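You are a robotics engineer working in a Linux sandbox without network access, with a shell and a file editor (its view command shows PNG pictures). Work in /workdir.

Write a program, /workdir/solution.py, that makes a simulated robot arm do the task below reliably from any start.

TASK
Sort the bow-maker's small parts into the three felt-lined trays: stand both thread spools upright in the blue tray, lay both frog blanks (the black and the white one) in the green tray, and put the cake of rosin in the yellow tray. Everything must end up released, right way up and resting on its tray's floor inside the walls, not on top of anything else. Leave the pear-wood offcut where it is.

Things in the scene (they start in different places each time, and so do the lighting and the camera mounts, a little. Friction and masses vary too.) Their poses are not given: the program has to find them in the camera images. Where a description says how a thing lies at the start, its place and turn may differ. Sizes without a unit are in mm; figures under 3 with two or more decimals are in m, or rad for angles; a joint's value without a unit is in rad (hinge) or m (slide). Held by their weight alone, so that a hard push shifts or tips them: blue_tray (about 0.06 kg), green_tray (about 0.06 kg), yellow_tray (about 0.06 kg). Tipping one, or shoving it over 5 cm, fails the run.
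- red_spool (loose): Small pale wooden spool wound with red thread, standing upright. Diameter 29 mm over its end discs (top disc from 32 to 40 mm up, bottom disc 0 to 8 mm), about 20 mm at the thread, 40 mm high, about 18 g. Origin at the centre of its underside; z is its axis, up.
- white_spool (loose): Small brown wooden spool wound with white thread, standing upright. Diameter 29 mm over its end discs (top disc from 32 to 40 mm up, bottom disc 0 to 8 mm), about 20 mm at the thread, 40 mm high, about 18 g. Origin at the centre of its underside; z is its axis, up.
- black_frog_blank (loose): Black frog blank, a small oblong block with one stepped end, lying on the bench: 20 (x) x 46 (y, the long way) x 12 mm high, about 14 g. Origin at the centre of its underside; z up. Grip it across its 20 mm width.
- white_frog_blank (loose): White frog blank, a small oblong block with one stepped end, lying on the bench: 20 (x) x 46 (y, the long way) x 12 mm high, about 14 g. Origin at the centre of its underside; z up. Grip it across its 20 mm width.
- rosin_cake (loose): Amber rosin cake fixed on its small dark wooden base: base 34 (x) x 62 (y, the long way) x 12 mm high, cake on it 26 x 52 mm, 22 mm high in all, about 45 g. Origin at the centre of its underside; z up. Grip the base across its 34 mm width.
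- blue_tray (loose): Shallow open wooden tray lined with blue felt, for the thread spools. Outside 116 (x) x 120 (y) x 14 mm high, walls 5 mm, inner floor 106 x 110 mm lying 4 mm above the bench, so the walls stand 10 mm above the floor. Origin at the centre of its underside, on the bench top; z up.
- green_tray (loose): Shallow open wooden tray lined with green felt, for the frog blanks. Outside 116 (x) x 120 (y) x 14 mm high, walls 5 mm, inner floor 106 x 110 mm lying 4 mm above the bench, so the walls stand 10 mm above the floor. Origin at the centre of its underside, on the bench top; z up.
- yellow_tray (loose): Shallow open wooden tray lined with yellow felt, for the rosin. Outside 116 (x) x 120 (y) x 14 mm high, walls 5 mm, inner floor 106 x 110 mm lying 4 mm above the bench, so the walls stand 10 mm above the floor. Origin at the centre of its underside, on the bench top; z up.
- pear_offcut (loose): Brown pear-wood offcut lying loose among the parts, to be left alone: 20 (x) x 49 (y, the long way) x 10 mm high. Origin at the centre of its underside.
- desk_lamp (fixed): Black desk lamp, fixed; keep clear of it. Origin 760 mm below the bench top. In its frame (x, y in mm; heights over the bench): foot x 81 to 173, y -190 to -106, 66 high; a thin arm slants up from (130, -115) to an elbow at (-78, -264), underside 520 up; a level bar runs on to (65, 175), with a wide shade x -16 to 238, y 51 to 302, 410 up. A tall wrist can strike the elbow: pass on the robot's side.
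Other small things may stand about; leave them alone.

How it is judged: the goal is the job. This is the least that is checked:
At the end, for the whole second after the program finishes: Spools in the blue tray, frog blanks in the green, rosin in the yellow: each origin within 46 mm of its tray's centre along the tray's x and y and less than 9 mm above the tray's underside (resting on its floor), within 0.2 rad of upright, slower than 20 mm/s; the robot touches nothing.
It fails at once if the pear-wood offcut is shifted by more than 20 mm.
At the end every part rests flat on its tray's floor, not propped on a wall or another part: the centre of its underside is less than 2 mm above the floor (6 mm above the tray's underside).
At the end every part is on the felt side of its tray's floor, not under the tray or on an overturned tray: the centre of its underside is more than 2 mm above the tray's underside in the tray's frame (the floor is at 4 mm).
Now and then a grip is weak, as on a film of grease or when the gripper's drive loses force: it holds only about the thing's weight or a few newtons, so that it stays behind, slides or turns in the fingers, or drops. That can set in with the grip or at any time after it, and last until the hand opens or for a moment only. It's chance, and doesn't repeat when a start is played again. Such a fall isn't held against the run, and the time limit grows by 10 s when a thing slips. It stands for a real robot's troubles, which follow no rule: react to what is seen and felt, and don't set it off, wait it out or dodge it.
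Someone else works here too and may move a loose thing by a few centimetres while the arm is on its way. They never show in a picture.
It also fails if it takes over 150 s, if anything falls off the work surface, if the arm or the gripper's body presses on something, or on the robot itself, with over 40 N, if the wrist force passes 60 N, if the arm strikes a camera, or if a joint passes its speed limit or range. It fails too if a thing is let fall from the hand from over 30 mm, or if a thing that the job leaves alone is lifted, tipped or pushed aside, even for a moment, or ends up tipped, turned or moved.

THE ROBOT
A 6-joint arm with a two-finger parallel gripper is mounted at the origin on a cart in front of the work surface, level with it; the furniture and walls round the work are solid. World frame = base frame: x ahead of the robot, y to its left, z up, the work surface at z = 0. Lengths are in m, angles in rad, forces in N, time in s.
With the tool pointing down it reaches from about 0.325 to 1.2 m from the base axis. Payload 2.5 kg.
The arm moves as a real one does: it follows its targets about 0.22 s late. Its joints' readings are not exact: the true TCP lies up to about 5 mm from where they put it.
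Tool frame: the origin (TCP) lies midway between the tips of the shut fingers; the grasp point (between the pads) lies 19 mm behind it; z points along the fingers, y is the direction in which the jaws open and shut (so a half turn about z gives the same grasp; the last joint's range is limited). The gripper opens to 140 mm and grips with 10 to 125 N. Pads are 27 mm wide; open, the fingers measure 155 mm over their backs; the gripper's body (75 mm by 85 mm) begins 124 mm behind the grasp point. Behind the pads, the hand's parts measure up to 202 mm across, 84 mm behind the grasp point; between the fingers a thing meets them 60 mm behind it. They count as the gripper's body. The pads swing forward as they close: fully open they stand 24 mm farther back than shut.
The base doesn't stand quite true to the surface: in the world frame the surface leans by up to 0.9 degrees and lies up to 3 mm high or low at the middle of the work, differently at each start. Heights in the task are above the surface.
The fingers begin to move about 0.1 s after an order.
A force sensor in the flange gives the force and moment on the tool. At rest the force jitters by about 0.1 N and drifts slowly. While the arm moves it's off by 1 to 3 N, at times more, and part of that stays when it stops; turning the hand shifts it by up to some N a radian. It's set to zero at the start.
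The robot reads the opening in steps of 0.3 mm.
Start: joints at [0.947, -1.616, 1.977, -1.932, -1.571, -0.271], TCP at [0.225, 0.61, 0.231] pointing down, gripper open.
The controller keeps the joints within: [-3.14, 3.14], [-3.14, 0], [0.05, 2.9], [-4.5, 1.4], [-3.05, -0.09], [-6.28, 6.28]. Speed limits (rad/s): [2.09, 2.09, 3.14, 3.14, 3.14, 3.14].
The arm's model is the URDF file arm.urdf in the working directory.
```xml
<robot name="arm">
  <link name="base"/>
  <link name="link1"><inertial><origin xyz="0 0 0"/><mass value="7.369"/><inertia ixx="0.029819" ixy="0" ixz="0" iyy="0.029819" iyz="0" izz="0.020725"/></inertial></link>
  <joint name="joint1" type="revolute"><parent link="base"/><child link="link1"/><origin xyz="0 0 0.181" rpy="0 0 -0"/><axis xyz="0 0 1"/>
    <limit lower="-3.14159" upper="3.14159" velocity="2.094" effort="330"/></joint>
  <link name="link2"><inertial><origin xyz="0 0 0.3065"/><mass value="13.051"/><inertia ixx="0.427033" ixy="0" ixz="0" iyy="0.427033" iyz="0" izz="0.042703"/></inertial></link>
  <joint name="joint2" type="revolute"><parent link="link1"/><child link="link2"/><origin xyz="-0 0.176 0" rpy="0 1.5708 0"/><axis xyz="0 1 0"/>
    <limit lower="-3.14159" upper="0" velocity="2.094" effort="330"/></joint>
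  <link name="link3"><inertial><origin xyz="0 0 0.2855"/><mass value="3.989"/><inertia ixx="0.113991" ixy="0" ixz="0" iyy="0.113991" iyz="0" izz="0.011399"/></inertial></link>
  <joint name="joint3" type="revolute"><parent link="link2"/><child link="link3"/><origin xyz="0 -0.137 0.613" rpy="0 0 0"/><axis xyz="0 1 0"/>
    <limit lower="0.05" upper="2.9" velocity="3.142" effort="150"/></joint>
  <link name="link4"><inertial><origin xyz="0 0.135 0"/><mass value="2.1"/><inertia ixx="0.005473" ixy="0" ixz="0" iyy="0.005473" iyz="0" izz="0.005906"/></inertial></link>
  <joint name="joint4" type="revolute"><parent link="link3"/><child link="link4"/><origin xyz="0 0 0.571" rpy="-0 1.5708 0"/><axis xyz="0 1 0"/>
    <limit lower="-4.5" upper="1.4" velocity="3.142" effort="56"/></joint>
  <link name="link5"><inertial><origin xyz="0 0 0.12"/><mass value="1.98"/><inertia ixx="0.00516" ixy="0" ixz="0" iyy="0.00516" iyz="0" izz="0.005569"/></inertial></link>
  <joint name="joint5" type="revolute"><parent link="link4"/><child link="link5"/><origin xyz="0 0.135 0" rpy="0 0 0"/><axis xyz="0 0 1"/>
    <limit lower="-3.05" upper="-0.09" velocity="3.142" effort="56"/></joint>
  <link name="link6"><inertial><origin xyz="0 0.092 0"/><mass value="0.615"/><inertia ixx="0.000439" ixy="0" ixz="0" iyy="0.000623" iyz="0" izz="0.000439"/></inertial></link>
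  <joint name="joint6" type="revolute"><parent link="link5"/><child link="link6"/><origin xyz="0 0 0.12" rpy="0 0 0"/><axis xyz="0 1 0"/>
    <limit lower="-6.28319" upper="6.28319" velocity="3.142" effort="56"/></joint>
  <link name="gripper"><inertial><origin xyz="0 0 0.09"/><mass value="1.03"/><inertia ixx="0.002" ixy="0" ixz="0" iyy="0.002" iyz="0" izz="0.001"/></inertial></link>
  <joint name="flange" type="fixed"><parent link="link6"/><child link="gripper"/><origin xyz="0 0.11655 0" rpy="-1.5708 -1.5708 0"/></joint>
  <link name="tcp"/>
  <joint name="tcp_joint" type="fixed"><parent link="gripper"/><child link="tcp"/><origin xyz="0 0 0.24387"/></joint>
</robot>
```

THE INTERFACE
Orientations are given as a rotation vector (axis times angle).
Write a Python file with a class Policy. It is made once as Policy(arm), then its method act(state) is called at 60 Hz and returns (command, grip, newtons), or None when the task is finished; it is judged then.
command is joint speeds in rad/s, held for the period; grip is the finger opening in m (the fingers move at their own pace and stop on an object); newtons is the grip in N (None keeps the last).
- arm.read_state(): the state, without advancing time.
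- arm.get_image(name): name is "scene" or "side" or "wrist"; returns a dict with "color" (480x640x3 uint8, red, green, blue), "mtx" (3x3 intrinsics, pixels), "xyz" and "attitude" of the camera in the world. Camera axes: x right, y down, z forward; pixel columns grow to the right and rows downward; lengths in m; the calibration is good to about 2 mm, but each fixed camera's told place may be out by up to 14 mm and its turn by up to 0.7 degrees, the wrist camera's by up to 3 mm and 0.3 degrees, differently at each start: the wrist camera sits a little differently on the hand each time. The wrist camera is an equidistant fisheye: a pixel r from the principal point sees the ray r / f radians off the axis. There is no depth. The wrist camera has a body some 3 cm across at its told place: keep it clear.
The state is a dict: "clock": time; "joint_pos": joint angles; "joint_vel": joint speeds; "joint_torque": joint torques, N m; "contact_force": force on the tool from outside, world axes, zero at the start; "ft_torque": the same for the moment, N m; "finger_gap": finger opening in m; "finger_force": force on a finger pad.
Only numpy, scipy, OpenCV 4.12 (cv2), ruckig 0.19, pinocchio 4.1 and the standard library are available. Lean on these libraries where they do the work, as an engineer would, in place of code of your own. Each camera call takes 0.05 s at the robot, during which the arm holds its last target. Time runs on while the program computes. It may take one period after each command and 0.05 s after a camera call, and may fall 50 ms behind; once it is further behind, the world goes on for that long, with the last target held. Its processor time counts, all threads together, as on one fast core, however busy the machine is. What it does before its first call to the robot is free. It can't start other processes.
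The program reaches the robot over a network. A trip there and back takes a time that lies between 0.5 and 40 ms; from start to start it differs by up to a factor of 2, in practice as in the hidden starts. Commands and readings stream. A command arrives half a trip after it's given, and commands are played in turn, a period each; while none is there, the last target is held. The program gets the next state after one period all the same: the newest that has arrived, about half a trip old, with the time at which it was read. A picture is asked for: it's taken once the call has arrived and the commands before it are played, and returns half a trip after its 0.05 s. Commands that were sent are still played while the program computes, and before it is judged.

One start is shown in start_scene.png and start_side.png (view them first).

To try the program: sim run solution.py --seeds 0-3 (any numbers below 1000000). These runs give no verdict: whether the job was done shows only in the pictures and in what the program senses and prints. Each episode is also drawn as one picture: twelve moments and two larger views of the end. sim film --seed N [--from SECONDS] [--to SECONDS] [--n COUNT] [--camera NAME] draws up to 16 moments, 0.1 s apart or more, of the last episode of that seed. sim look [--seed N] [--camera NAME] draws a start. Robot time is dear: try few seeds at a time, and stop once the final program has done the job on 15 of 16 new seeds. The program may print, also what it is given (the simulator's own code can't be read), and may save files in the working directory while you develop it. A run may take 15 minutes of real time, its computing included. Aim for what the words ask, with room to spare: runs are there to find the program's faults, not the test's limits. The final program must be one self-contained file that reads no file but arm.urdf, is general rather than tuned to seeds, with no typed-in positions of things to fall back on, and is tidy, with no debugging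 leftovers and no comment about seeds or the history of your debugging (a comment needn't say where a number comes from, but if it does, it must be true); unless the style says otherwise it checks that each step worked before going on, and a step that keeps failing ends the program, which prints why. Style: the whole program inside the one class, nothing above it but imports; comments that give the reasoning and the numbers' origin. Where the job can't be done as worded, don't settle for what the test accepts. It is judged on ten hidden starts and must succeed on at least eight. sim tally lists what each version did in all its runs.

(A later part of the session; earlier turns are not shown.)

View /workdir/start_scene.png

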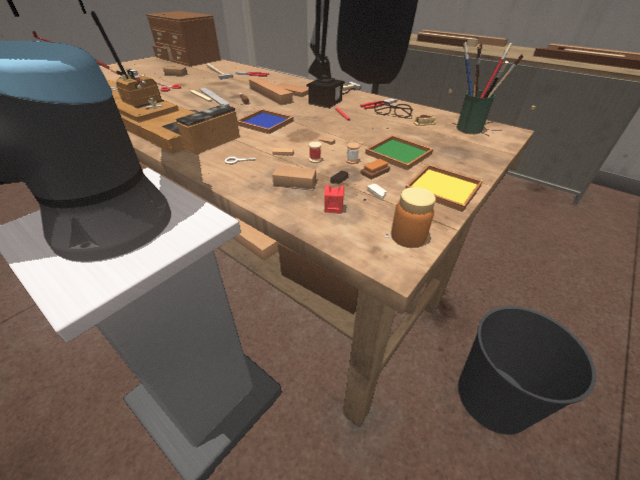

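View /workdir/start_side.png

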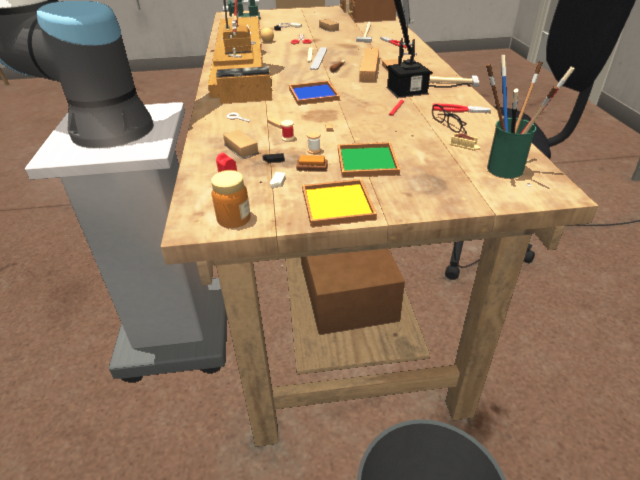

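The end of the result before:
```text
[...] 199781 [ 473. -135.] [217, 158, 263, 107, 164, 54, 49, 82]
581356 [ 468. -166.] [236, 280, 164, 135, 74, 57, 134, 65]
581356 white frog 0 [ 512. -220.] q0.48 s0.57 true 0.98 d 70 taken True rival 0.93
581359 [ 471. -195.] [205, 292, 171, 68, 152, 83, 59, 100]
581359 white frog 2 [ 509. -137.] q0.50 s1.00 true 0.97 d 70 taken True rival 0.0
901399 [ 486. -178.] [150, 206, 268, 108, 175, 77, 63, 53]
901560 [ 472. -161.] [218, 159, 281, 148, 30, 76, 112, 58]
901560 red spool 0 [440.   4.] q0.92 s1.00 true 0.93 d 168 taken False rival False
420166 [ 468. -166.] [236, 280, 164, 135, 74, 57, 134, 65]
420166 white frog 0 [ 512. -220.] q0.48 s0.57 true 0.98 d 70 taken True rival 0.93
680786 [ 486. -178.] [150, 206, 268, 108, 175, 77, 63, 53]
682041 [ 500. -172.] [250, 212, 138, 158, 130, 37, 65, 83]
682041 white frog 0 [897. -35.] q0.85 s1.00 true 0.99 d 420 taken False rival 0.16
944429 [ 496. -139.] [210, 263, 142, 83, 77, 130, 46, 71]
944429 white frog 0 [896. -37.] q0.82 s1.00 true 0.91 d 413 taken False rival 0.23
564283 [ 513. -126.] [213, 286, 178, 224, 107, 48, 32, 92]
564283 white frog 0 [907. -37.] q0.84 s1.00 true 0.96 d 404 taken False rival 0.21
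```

```bash
cd /workdir && md5sum solution.py; sim run solution.py --seeds 108-111
```

```text
bd267471474f7f711cd3a4c72843b891  solution.py
seed 108: ran (78.48 s, 1.59 s of it while the program computed)
  peaks (forces smoothed over 0.04 s; joint_speed as a share of its limit): {'wrist_N': 19.4, 'joint_speed': 0.47}; upsets: ['red_spool was moved 27 mm at 5.0 s']
  printed:
      25.6 s  the red spool is in its tray
      38.0 s  the white spool is in its tray
      51.9 s  the rosin is in its tray
      64.6 s  the black frog is in its tray
      76.9 s  the white frog is in its tray
      76.9 s  all five parts are in their trays
seed 109: ran (79.57 s, 1.67 s of it while the program computed)
  peaks (forces smoothed over 0.04 s; joint_speed as a share of its limit): {'wrist_N': 21.74, 'joint_speed': 0.57}
  printed:
      24.5 s  the red spool is in its tray
      37.0 s  the white spool is in its tray
      52.5 s  the rosin is in its tray
      66.4 s  the black frog is in its tray
      78.0 s  the white frog is in its tray
      78.0 s  all five parts are in their trays
seed 110: ran (78.08 s, 1.31 s of it while the program computed)
  peaks (forces smoothed over 0.04 s; joint_speed as a share of its limit): {'wrist_N': 19.35, 'joint_speed': 0.51}
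  printed:
      24.7 s  the red spool is in its tray
      37.0 s  the white spool is in its tray
      50.8 s  the rosin is in its tray
      64.6 s  the black frog is in its tray
      76.5 s  the white frog is in its tray
      76.5 s  all five parts are in their trays
seed 111: ran (81.67 s, 1.6 s of it while the program computed)
  peaks (forces smoothed over 0.04 s; joint_speed as a share of its limit): {'wrist_N': 19.13, 'joint_speed': 0.52}
  printed:
      23.0 s  the red spool is in its tray
      35.1 s  the white spool is in its tray
      53.0 s  the rosin is in its tray
      66.7 s  the black frog is in its tray
      80.2 s  the white frog is in its tray
      80.2 s  all five parts are in their trays
seed 108 drawn, picture: /workdir/pics/film_45_108.png
seed 109 drawn, picture: /workdir/pics/film_45_109.png
seed 110 drawn, picture: /workdir/pics/film_45_110.png
seed 111 drawn, picture: /workdir/pics/film_45_111.png
4 run
```

```bash
cd /workdir && cat > dev/ends.py <<'EOF'
import sys,cv2,numpy as np,glob
t=[]
for s in sys.argv[1:]:
    f=max(glob.glob(f'/workdir/pics/film_*_{s}.png'),key=lambda f:int(f.split('_')[1])); a=cv2.imread(f)[675:]
    side=cv2.resize(a[20:245,750:1050],(600,450),interpolation=cv2.INTER_CUBIC)
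    r=np.hstack([a[:,:600][:450],side]); r=r[:, :]; cv2.putText(r,s,(500,30),0,1,(255,255,255),2); t.append(r)
cv2.imwrite('/workdir/dev/o.png',np.vstack(t))
EOF
python3 dev/ends.py 108 109 110 111
```

View /workdir/dev/o.png

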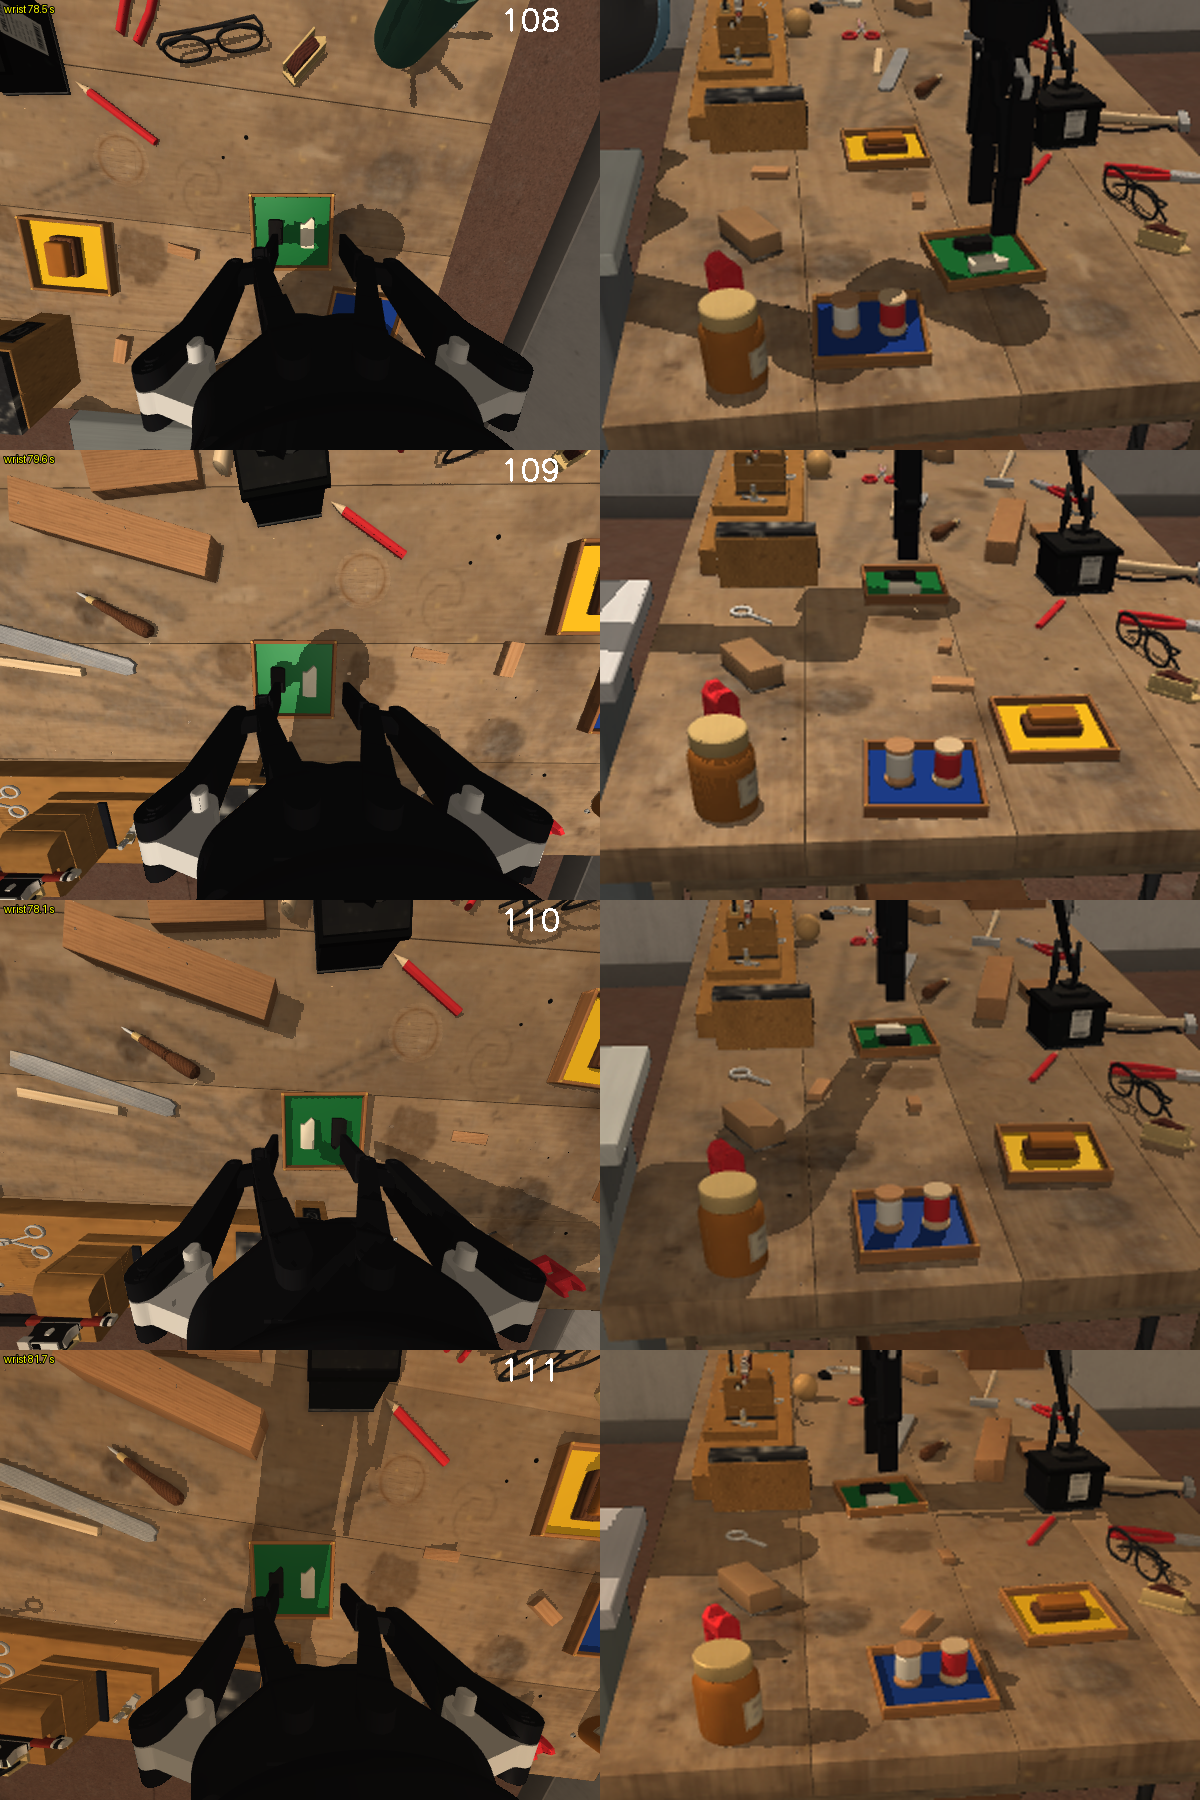

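```bash
cd /workdir && sim run solution.py --seeds 112-115 && python3 dev/ends.py 112 113 114 115
```

View /workdir/dev/o.png

```text
seed 112: ran (86.23 s, 1.1 s of it while the program computed)
  peaks (forces smoothed over 0.04 s; joint_speed as a share of its limit): {'wrist_N': 23.55, 'joint_speed': 0.56}
  printed:
      26.8 s  the red spool is in its tray
      42.4 s  the white spool is in its tray
      57.7 s  the rosin is in its tray
      71.7 s  the black frog is in its tray
      84.7 s  the white frog is in its tray
      84.7 s  all five parts are in their trays
seed 113: ran (79.41 s, 2.17 s of it while the program computed)
  peaks (forces smoothed over 0.04 s; joint_speed as a share of its limit): {'wrist_N': 23.75, 'joint_speed': 0.48}
  printed:
      26.9 s  the red spool is in its tray
      40.1 s  the white spool is in its tray
      52.0 s  the rosin is in its tray
      64.9 s  the black frog is in its tray
      77.9 s  the white frog is in its tray
      77.9 s  all five parts are in their trays
seed 114: ran (77.69 s, 1.67 s of it while the program computed)
  peaks (forces smoothed over 0.04 s; joint_speed as a share of its limit): {'wrist_N': 21.14, 'joint_speed': 0.42}
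  printed:
      27.3 s  the red spool is in its tray
      39.8 s  the white spool is in its tray
      52.1 s  the rosin is in its tray
      64.0 s  the black frog is in its tray
      76.2 s  the white frog is in its tray
      76.2 s  all five parts are in their trays
seed 115: ran (81.76 s, 1.68 s of it while the program computed)
  peaks (forces smoothed over 0.04 s; joint_speed as a share of its limit): {'wrist_N': 24.36, 'joint_speed': 0.57}
  printed:
      27.5 s  the red spool is in its tray
      44.4 s  the white spool is in its tray
      57.4 s  the rosin is in its tray
      68.8 s  the black frog is in its tray
      80.3 s  the white frog is in its tray
      80.3 s  all five parts are in their trays
seed 112 drawn, picture: /workdir/pics/film_49_112.png
seed 113 drawn, picture: /workdir/pics/film_49_113.png
seed 114 drawn, picture: /workdir/pics/film_49_114.png
seed 115 drawn, picture: /workdir/pics/film_49_115.png
4 run
```

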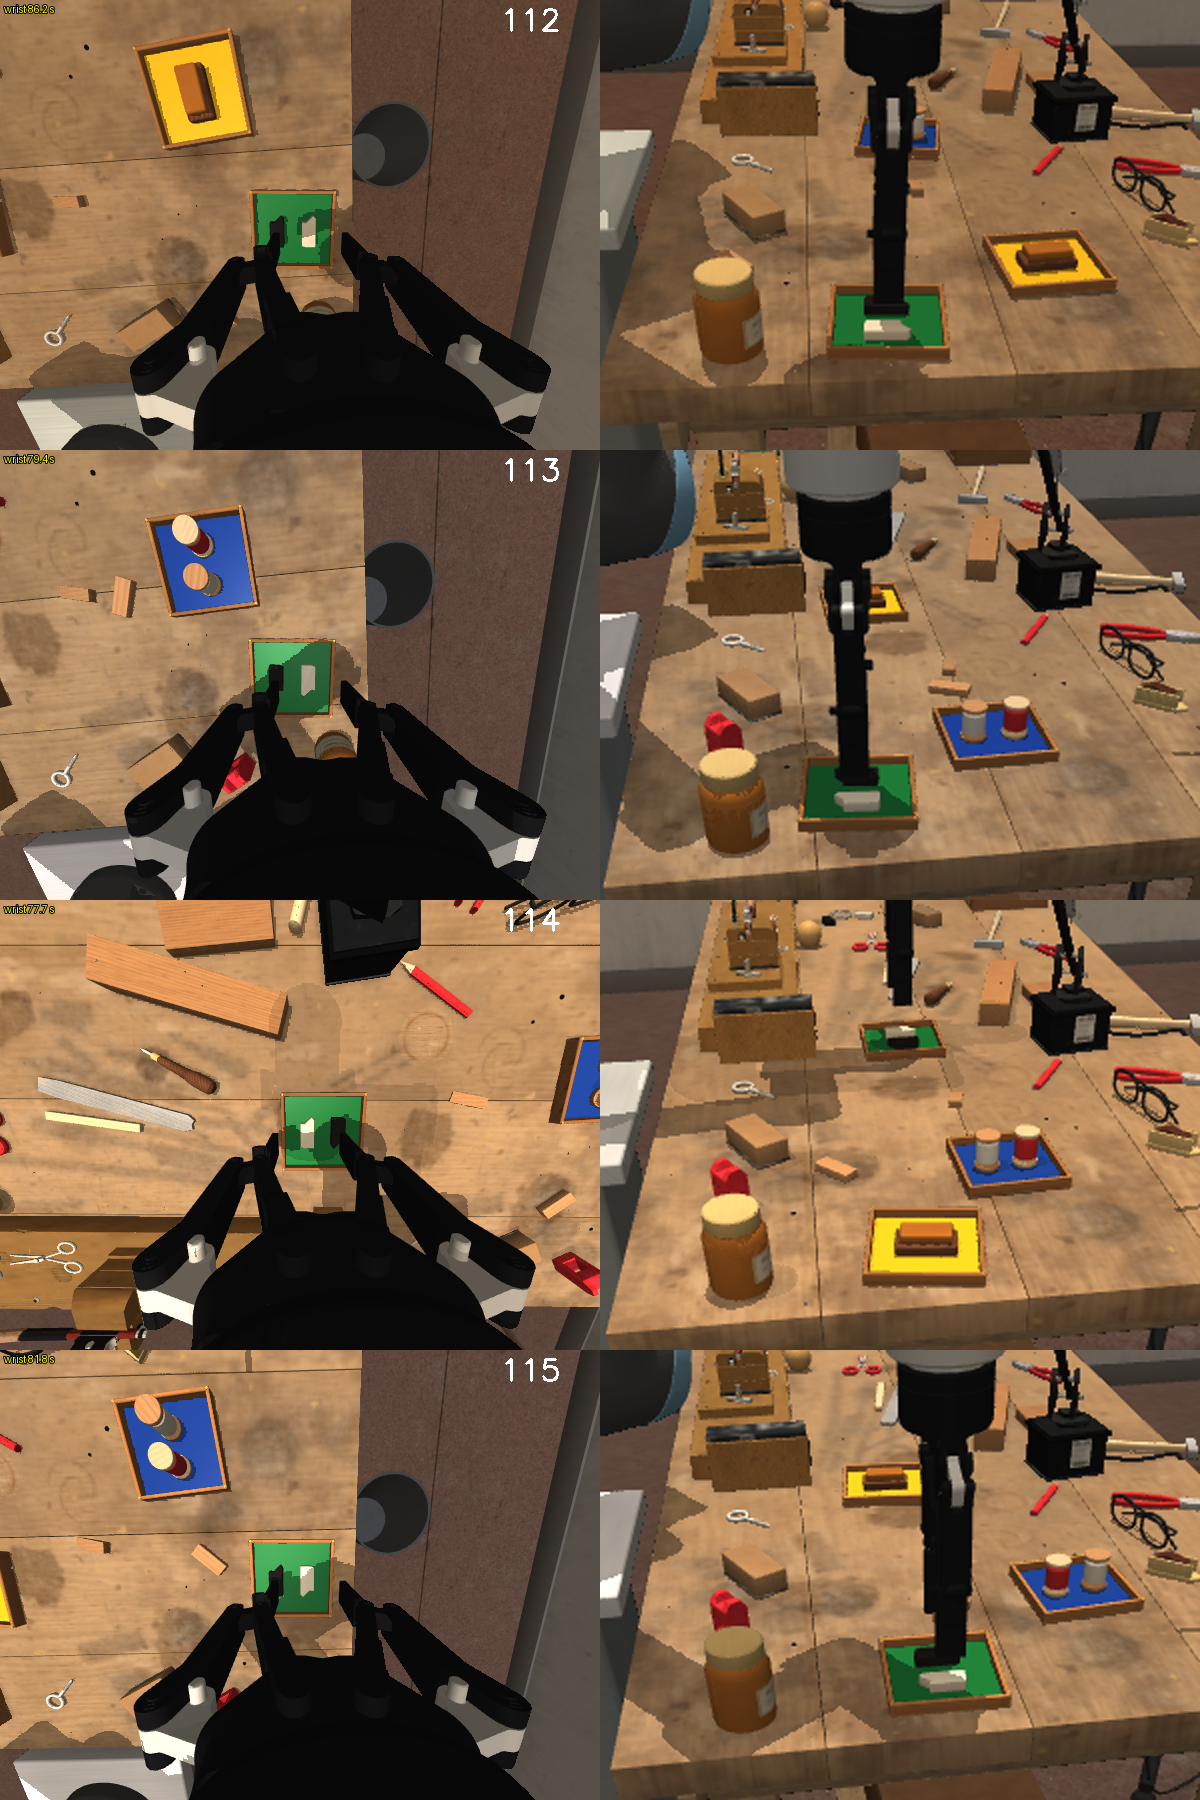

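```bash
cd /workdir && sim run solution.py --seeds 116-119 && python3 dev/ends.py 116 117 118 119
```

View /workdir/dev/o.png

```text
seed 116: ran (83.53 s, 1.81 s of it while the program computed)
  peaks (forces smoothed over 0.04 s; joint_speed as a share of its limit): {'wrist_N': 20.96, 'joint_speed': 0.57}
  printed:
      26.4 s  the red spool is in its tray
      39.3 s  the white spool is in its tray
      51.1 s  the rosin is in its tray
      64.9 s  the black frog is in its tray
      82.0 s  the white frog is in its tray
      82.0 s  all five parts are in their trays
seed 117: ran (84.58 s, 1.3 s of it while the program computed)
  peaks (forces smoothed over 0.04 s; joint_speed as a share of its limit): {'wrist_N': 20.32, 'joint_speed': 0.57}; upsets: ['red_spool was moved 29 mm at 5.3 s']
  printed:
      26.4 s  the red spool is in its tray
      40.4 s  the white spool is in its tray
      53.4 s  the rosin is in its tray
      68.3 s  the black frog is in its tray
      83.1 s  the white frog is in its tray
      83.1 s  all five parts are in their trays
seed 118: ran (78.35 s, 1.45 s of it while the program computed)
  peaks (forces smoothed over 0.04 s; joint_speed as a share of its limit): {'wrist_N': 20.8, 'joint_speed': 0.53}; upsets: ['red_spool was moved 15 mm at 5.4 s']
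  printed:
      26.3 s  the red spool is in its tray
      40.2 s  the white spool is in its tray
      53.4 s  the rosin is in its tray
      64.6 s  the black frog is in its tray
      76.8 s  the white frog is in its tray
      76.8 s  all five parts are in their trays
seed 119: ran (84.67 s, 1.5 s of it while the program computed)
  peaks (forces smoothed over 0.04 s; joint_speed as a share of its limit): {'wrist_N': 22.48, 'joint_speed': 0.57}; upsets: ['red_spool was moved 27 mm at 5.6 s']
  printed:
      28.7 s  the red spool is in its tray
      46.2 s  the white spool is in its tray
      58.9 s  the rosin is in its tray
      71.3 s  the black frog is in its tray
      83.1 s  the white frog is in its tray
      83.1 s  all five parts are in their trays
seed 116 drawn, picture: /workdir/pics/film_53_116.png
seed 117 drawn, picture: /workdir/pics/film_53_117.png
seed 118 drawn, picture: /workdir/pics/film_53_118.png
seed 119 drawn, picture: /workdir/pics/film_53_119.png
4 run
```

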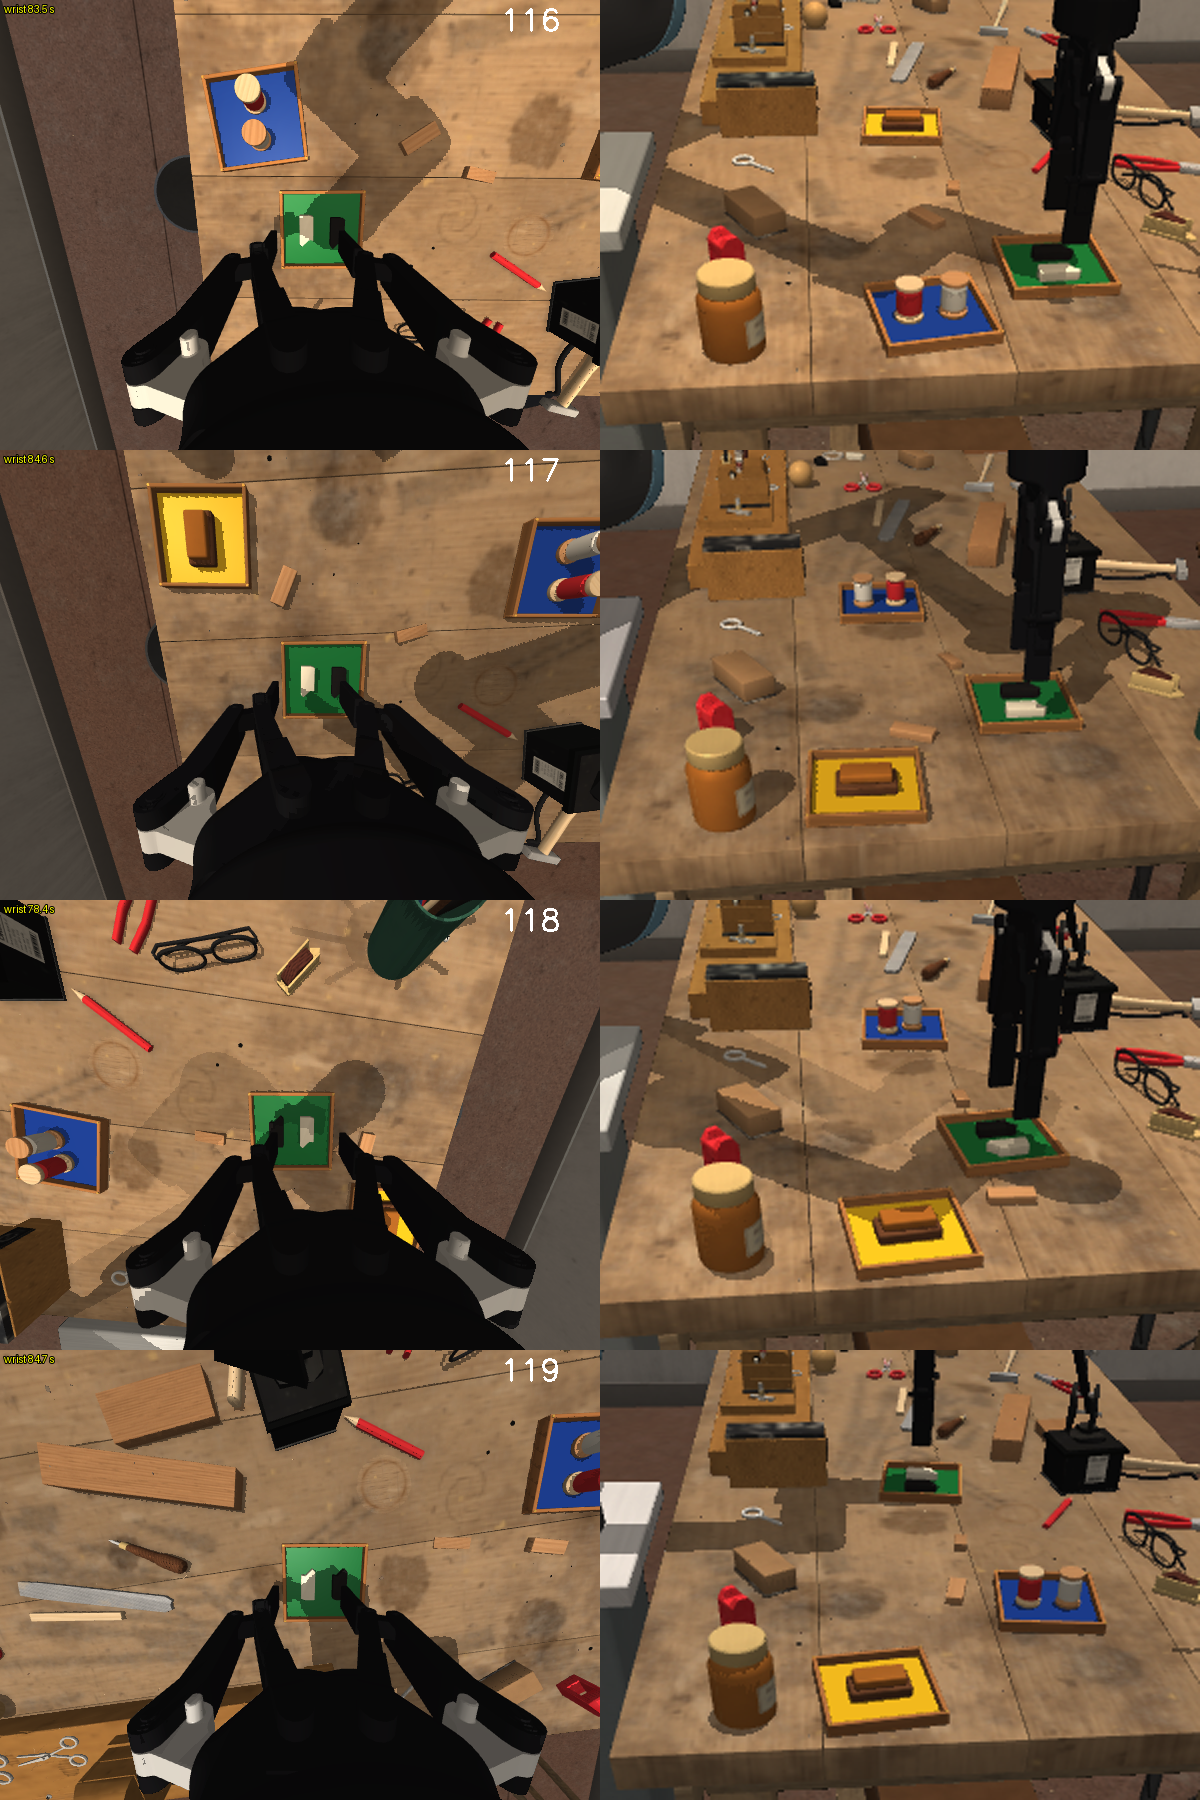

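```bash
cd /workdir && sim run solution.py --seeds 120-123 && python3 dev/ends.py 120 121 122 123
```

View /workdir/dev/o.png

```text
seed 120: ran (86.18 s, 1.45 s of it while the program computed)
  peaks (forces smoothed over 0.04 s; joint_speed as a share of its limit): {'wrist_N': 22.9, 'joint_speed': 0.59}
  printed:
      27.8 s  the red spool is in its tray
      42.6 s  the white spool is in its tray
      54.5 s  the rosin is in its tray
      67.8 s  the black frog is in its tray
      84.6 s  the white frog is in its tray
      84.6 s  all five parts are in their trays
seed 121: ran (79.19 s, 1.18 s of it while the program computed)
  peaks (forces smoothed over 0.04 s; joint_speed as a share of its limit): {'wrist_N': 24.0, 'joint_speed': 0.42}; upsets: ['red_spool was moved 15 mm at 5.3 s']
  printed:
      24.9 s  the red spool is in its tray
      40.7 s  the white spool is in its tray
      54.0 s  the rosin is in its tray
      66.2 s  the black frog is in its tray
      77.7 s  the white frog is in its tray
      77.7 s  all five parts are in their trays
seed 122: ran (85.11 s, 1.73 s of it while the program computed)
  peaks (forces smoothed over 0.04 s; joint_speed as a share of its limit): {'wrist_N': 27.54, 'joint_speed': 0.54}; upsets: ['red_spool was moved 25 mm at 5.3 s']
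  printed:
      24.8 s  the red spool is in its tray
      38.9 s  the white spool is in its tray
      55.9 s  the rosin is in its tray
      69.6 s  the black frog is in its tray
      83.6 s  the white frog is in its tray
      83.6 s  all five parts are in their trays
seed 123: ran (81.98 s, 1.42 s of it while the program computed)
  peaks (forces smoothed over 0.04 s; joint_speed as a share of its limit): {'wrist_N': 20.51, 'joint_speed': 0.55}; upsets: ['red_spool was moved 18 mm at 4.3 s']
  printed:
      25.5 s  the red spool is in its tray
      38.2 s  the white spool is in its tray
      51.4 s  the rosin is in its tray
      66.1 s  the black frog is in its tray
      80.5 s  the white frog is in its tray
      80.5 s  all five parts are in their trays
seed 120 drawn, picture: /workdir/pics/film_57_120.png
seed 121 drawn, picture: /workdir/pics/film_57_121.png
seed 122 drawn, picture: /workdir/pics/film_57_122.png
seed 123 drawn, picture: /workdir/pics/film_57_123.png
4 run
```

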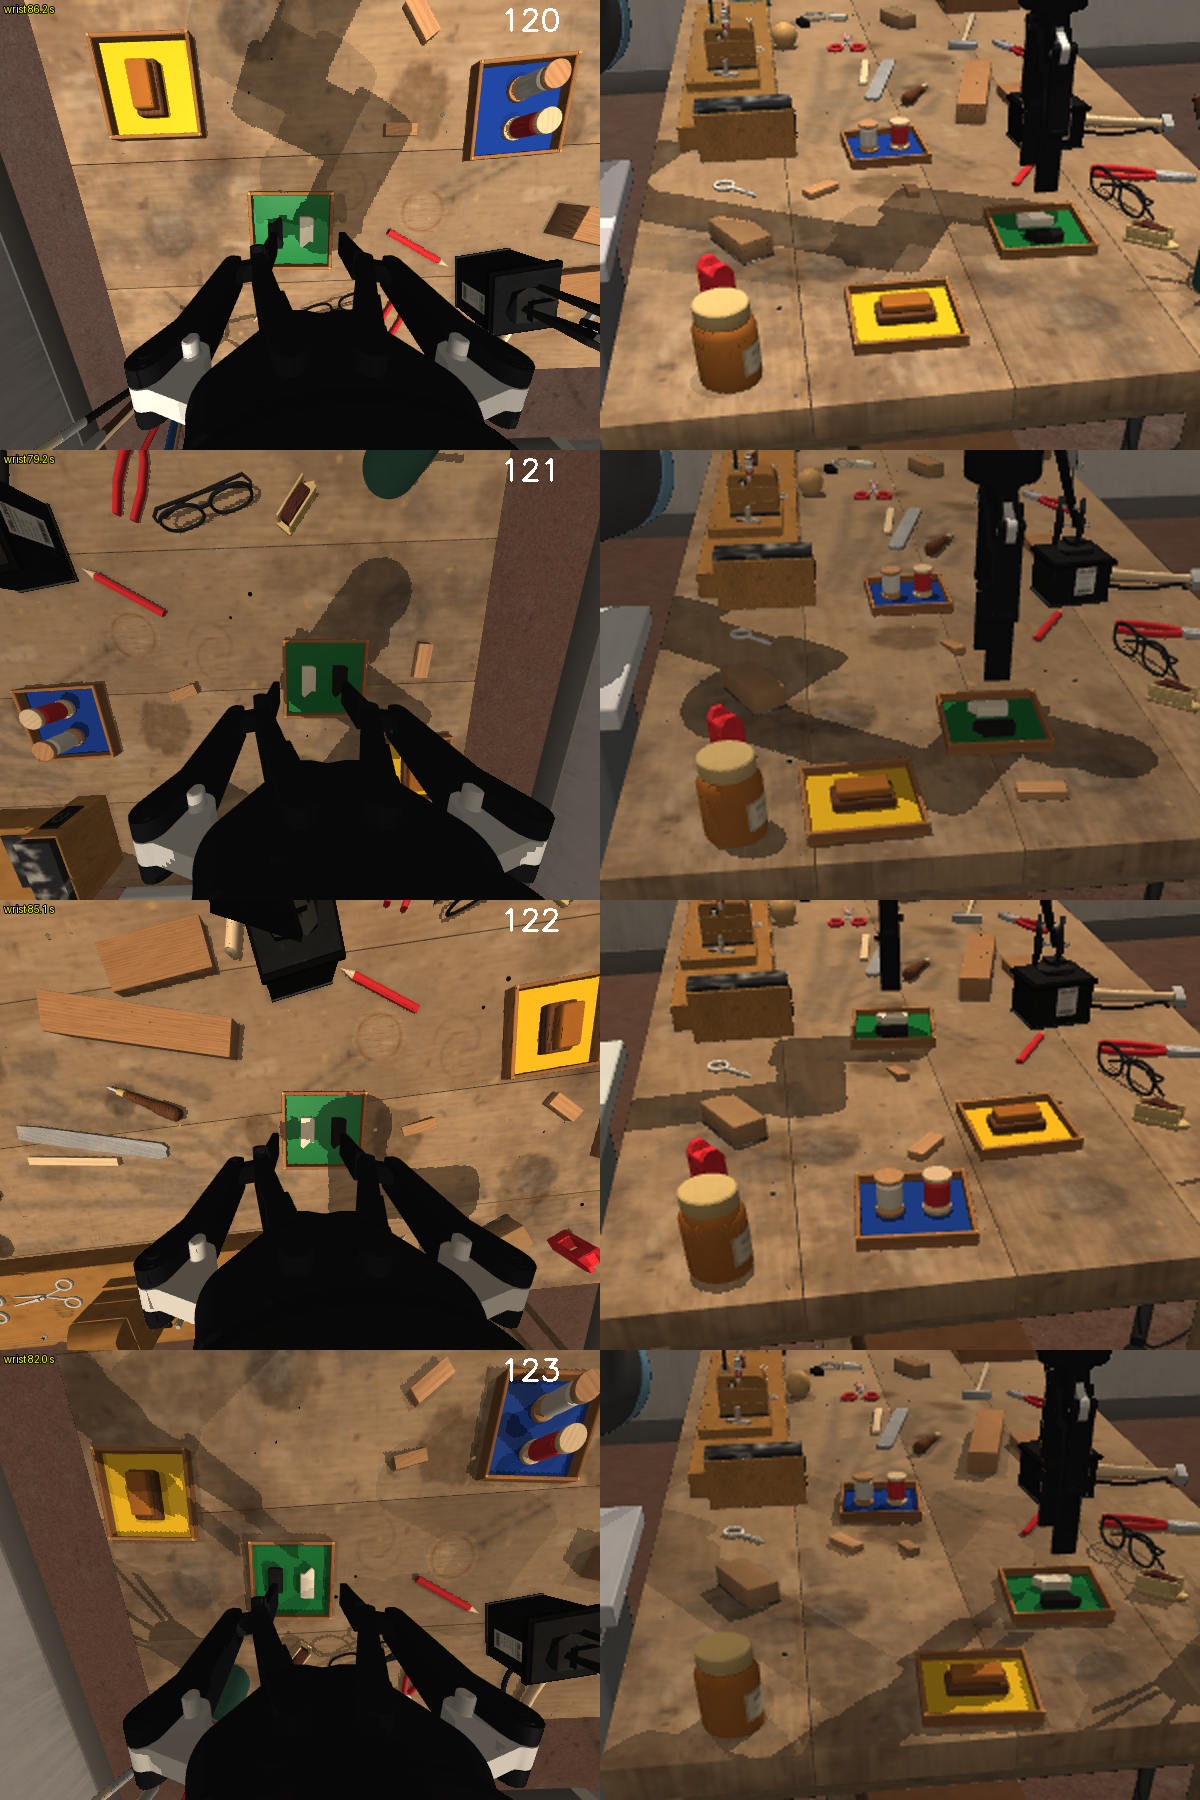

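```bash
cd /workdir && cat > dev/moved.py <<'EOF'
import subprocess,cv2,numpy as np
T=dict(zip(range(108,124),[78,79,78,81,86,79,77,81,83,84,78,84,86,79,85,81]))
tiles=[]
for s,t in T.items():
    o=subprocess.run(f'sim film --seed {s} --from 0 --to {t} --n 2 --camera side',shell=True,capture_output=True,text=True).stdout
    a=cv2.imread(o.split()[-1]); h,w=a.shape[:2]
    A,B=a[:450,:600],a[:450,600:1200]
    g=lambda x:cv2.resize(cv2.cvtColor(x,cv2.COLOR_BGR2GRAY)[50:235,170:440],(540,370),interpolation=cv2.INTER_CUBIC)
    c=np.dstack([g(B),g(B),g(A)]); c=cv2.convertScaleAbs(c,alpha=1.4); cv2.putText(c,str(s),(5,25),0,.9,(0,255,255),2); tiles.append(c)
print(a.shape)
cv2.imwrite('dev/o.png',np.vstack([np.hstack(tiles[i:i+4]) for i in range(0,16,4)]))
EOF
python3 dev/moved.py; sim film --seed 112 --from 86 --to 86.1 --n 1 --camera scene; sim film --seed 113 --from 79 --to 79.1 --n 1 --camera scene; sim tally | tail -30; md5sum solution.py
```

View /workdir/dev/o.png

```text
(450, 1200, 3)
picture: /workdir/pics/part_21_112.png
picture: /workdir/pics/part_22_113.png
versions 1-10: 14 runs
version 11, dev/devrun.py: 2 runs, on seeds 4-5; peak wrist force 19 N, highest fall 0 mm, largest shift of a thing to be left alone 0 mm
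version 12, dev/devrun.py: 6 runs, on seeds 5-10; peak wrist force 26 N, highest fall 0 mm, largest shift of a thing to be left alone 0 mm
version 13, dev/tp.py: 2 runs, on seeds 11-12; peak wrist force 29 N, highest fall 0 mm, largest shift of a thing to be left alone 0 mm
version 14, dev/tp.py: 2 runs, on seeds 5-6; peak wrist force 20 N, highest fall 9 mm, largest shift of a thing to be left alone 0 mm
version 15, dev/dr.py: 2 runs, on seeds 13-14; peak wrist force 23 N, highest fall 37 mm, largest shift of a thing to be left alone 0 mm
version 16, dev/tp.py: 1 runs, on seeds 6; peak wrist force 17 N, highest fall 3 mm, largest shift of a thing to be left alone 0 mm
version 17, dev/dr.py: 2 runs, on seeds 14-15; peak wrist force 24 N, highest fall 33 mm, largest shift of a thing to be left alone 1 mm
version 18, solution.py: 4 runs, on seeds 100-103; peak wrist force 24 N, highest fall 0 mm, largest shift of a thing to be left alone 0 mm
version 19, dev/devrun.py: 1 runs, on seeds 103; peak wrist force 18 N, highest fall 0 mm, largest shift of a thing to be left alone 0 mm
version 20, solution.py: 4 runs, on seeds 104-107; peak wrist force 24 N, highest fall 10 mm, largest shift of a thing to be left alone 0 mm
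version 21, dev/devrun.py: 1 runs, on seeds 106; peak wrist force 18 N, highest fall 0 mm, largest shift of a thing to be left alone 0 mm
version 22, solution.py as it stands: 16 runs, on seeds 108-123; peak wrist force 28 N, highest fall 0 mm, largest shift of a thing to be left alone 0 mm
bd267471474f7f711cd3a4c72843b891  solution.py
```

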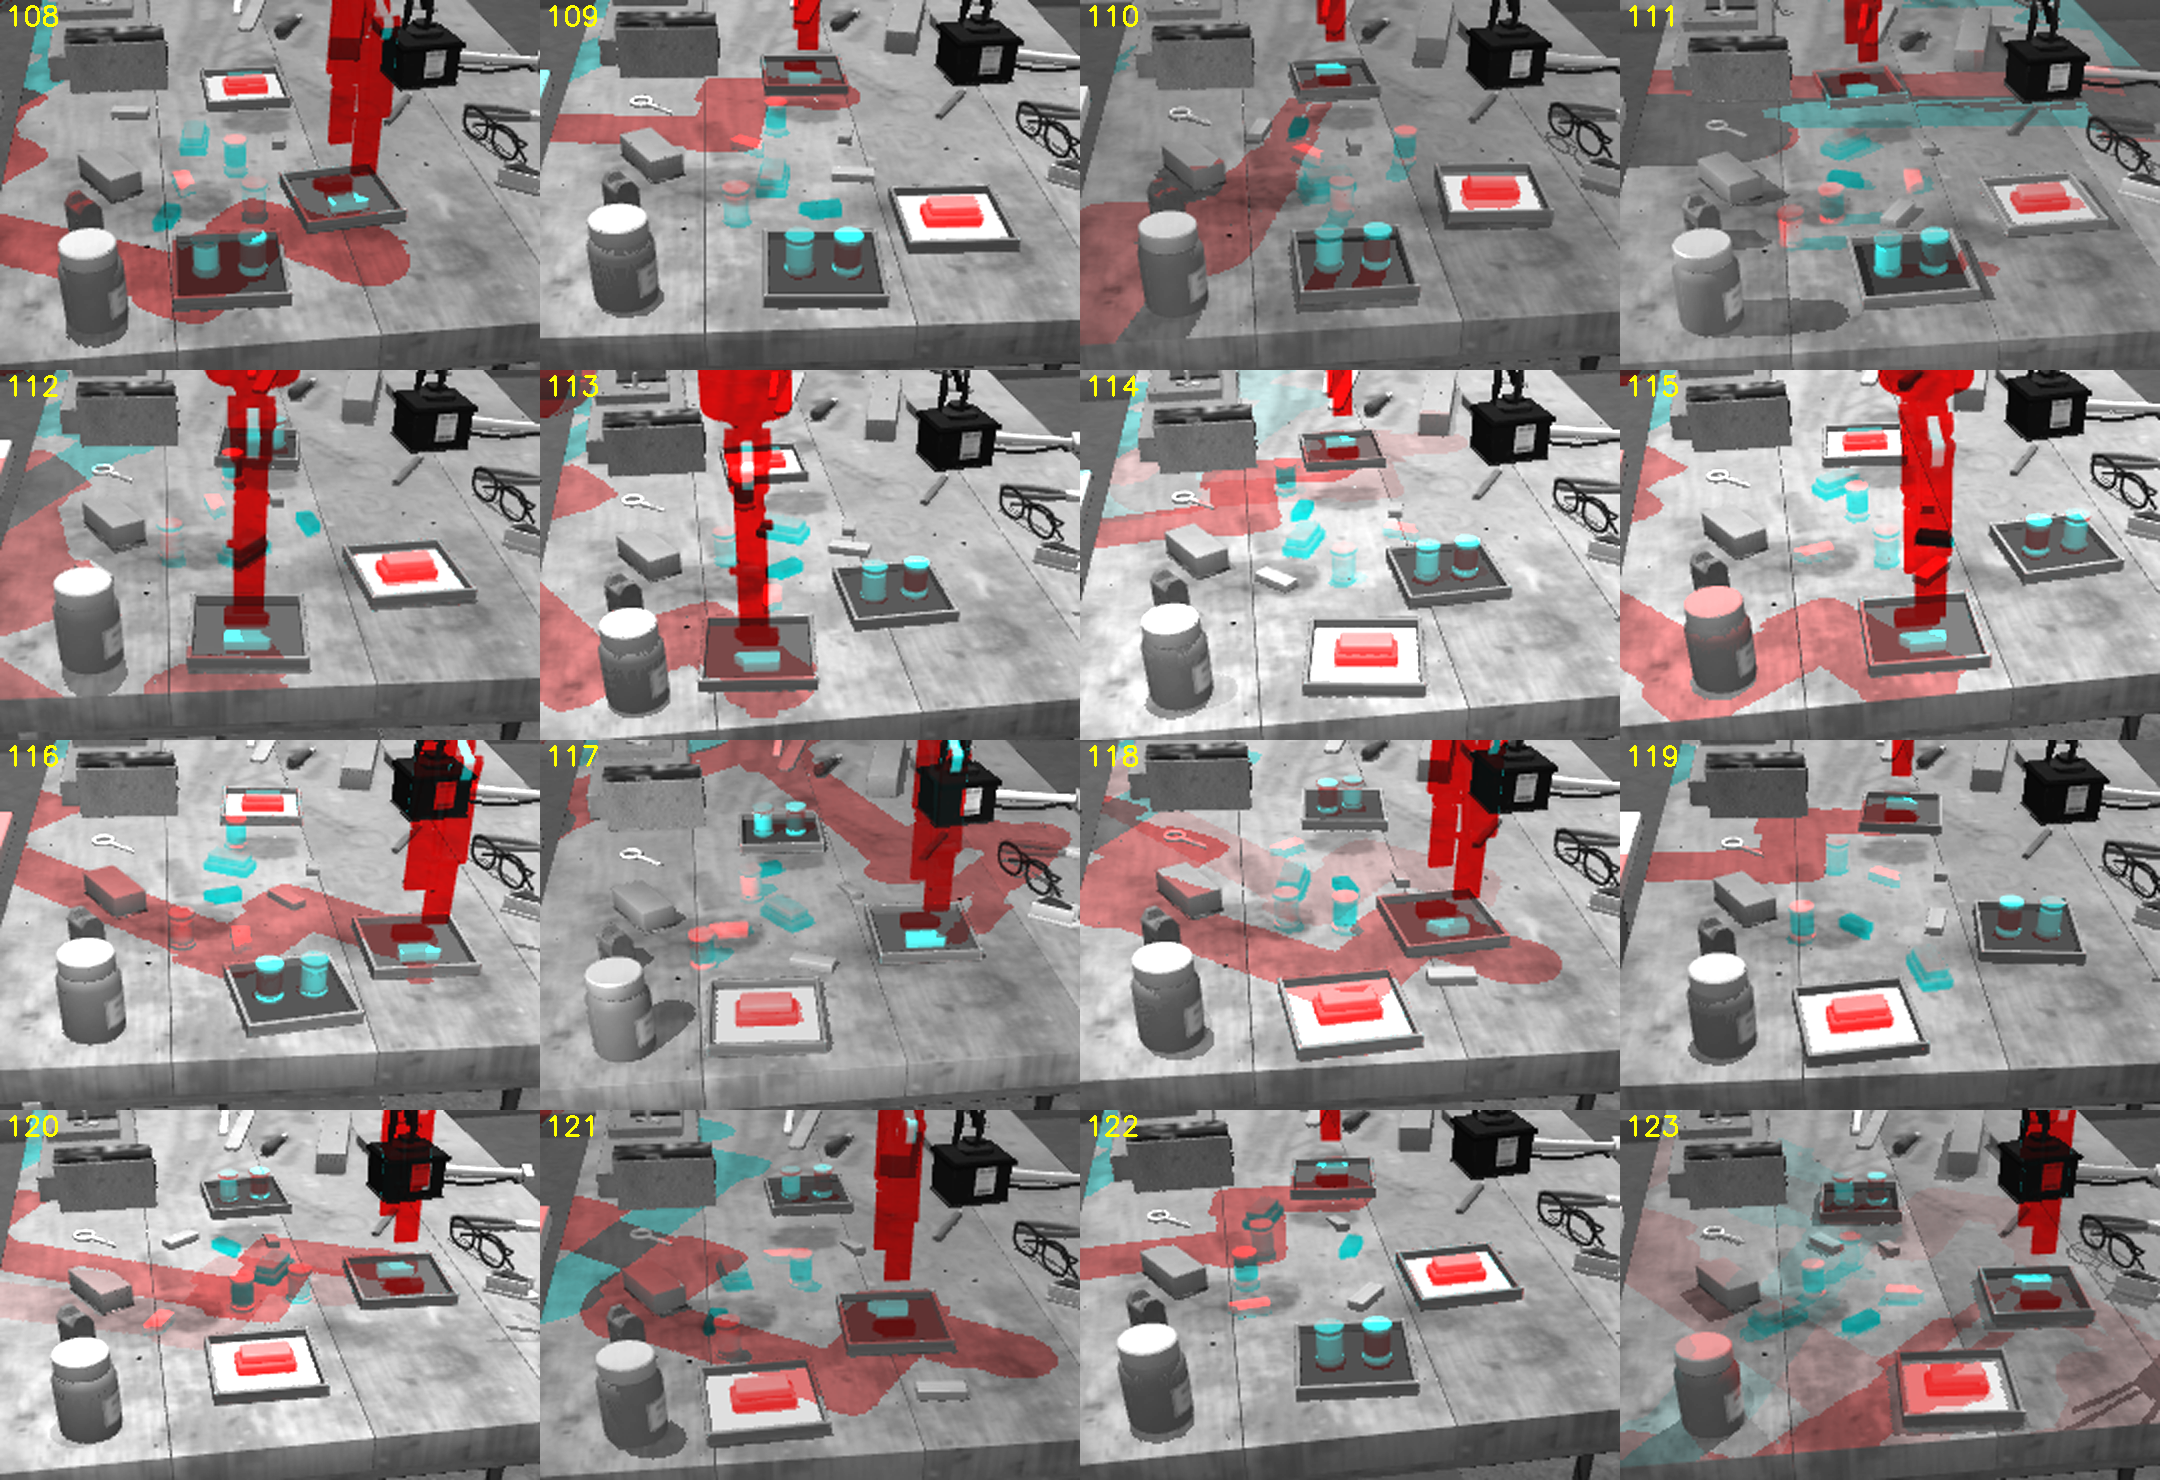

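```bash
cd /workdir && python3 -c "
import cv2,numpy as np
t=[cv2.resize(cv2.imread(f)[60:240,190:460],None,fx=3,fy=3,interpolation=cv2.INTER_CUBIC) for f in('pics/part_21_112.png','pics/part_22_113.png')]
cv2.imwrite('dev/o.png',np.hstack(t))"; grep -n -i "seed\|debug\|dev/" solution.py; awk 'length>120' solution.py | wc -l
```

View /workdir/dev/o.png

```text
0
```

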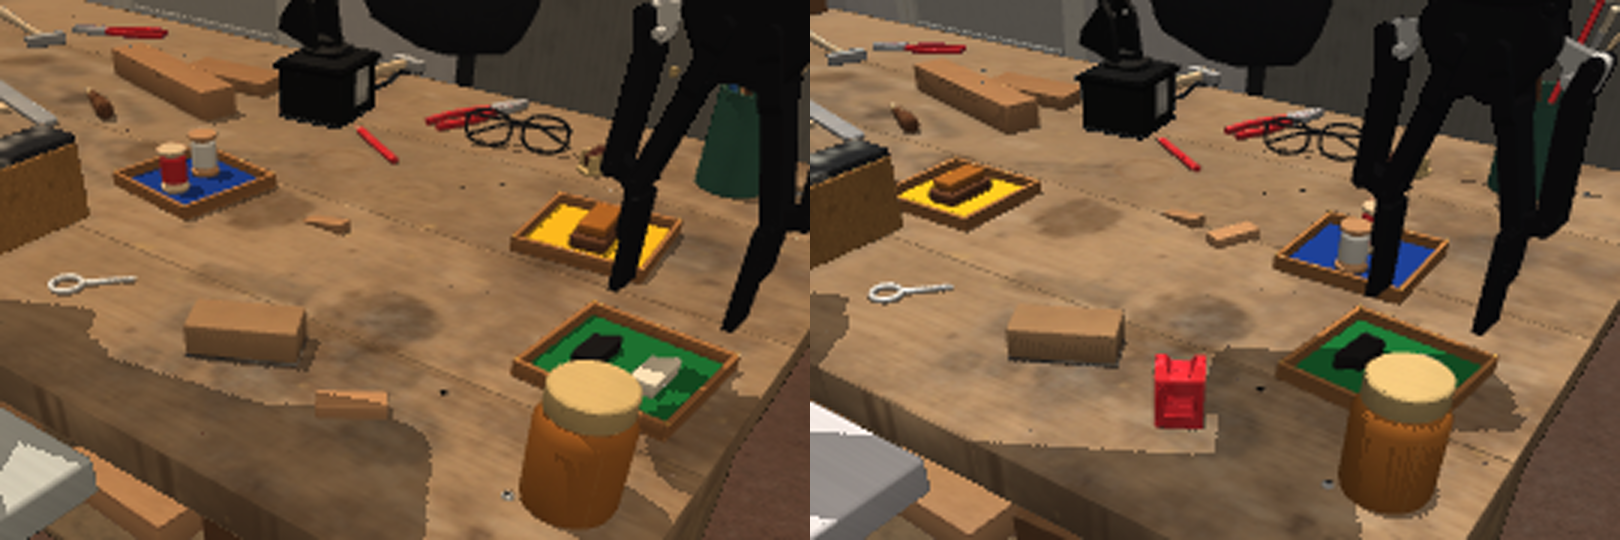

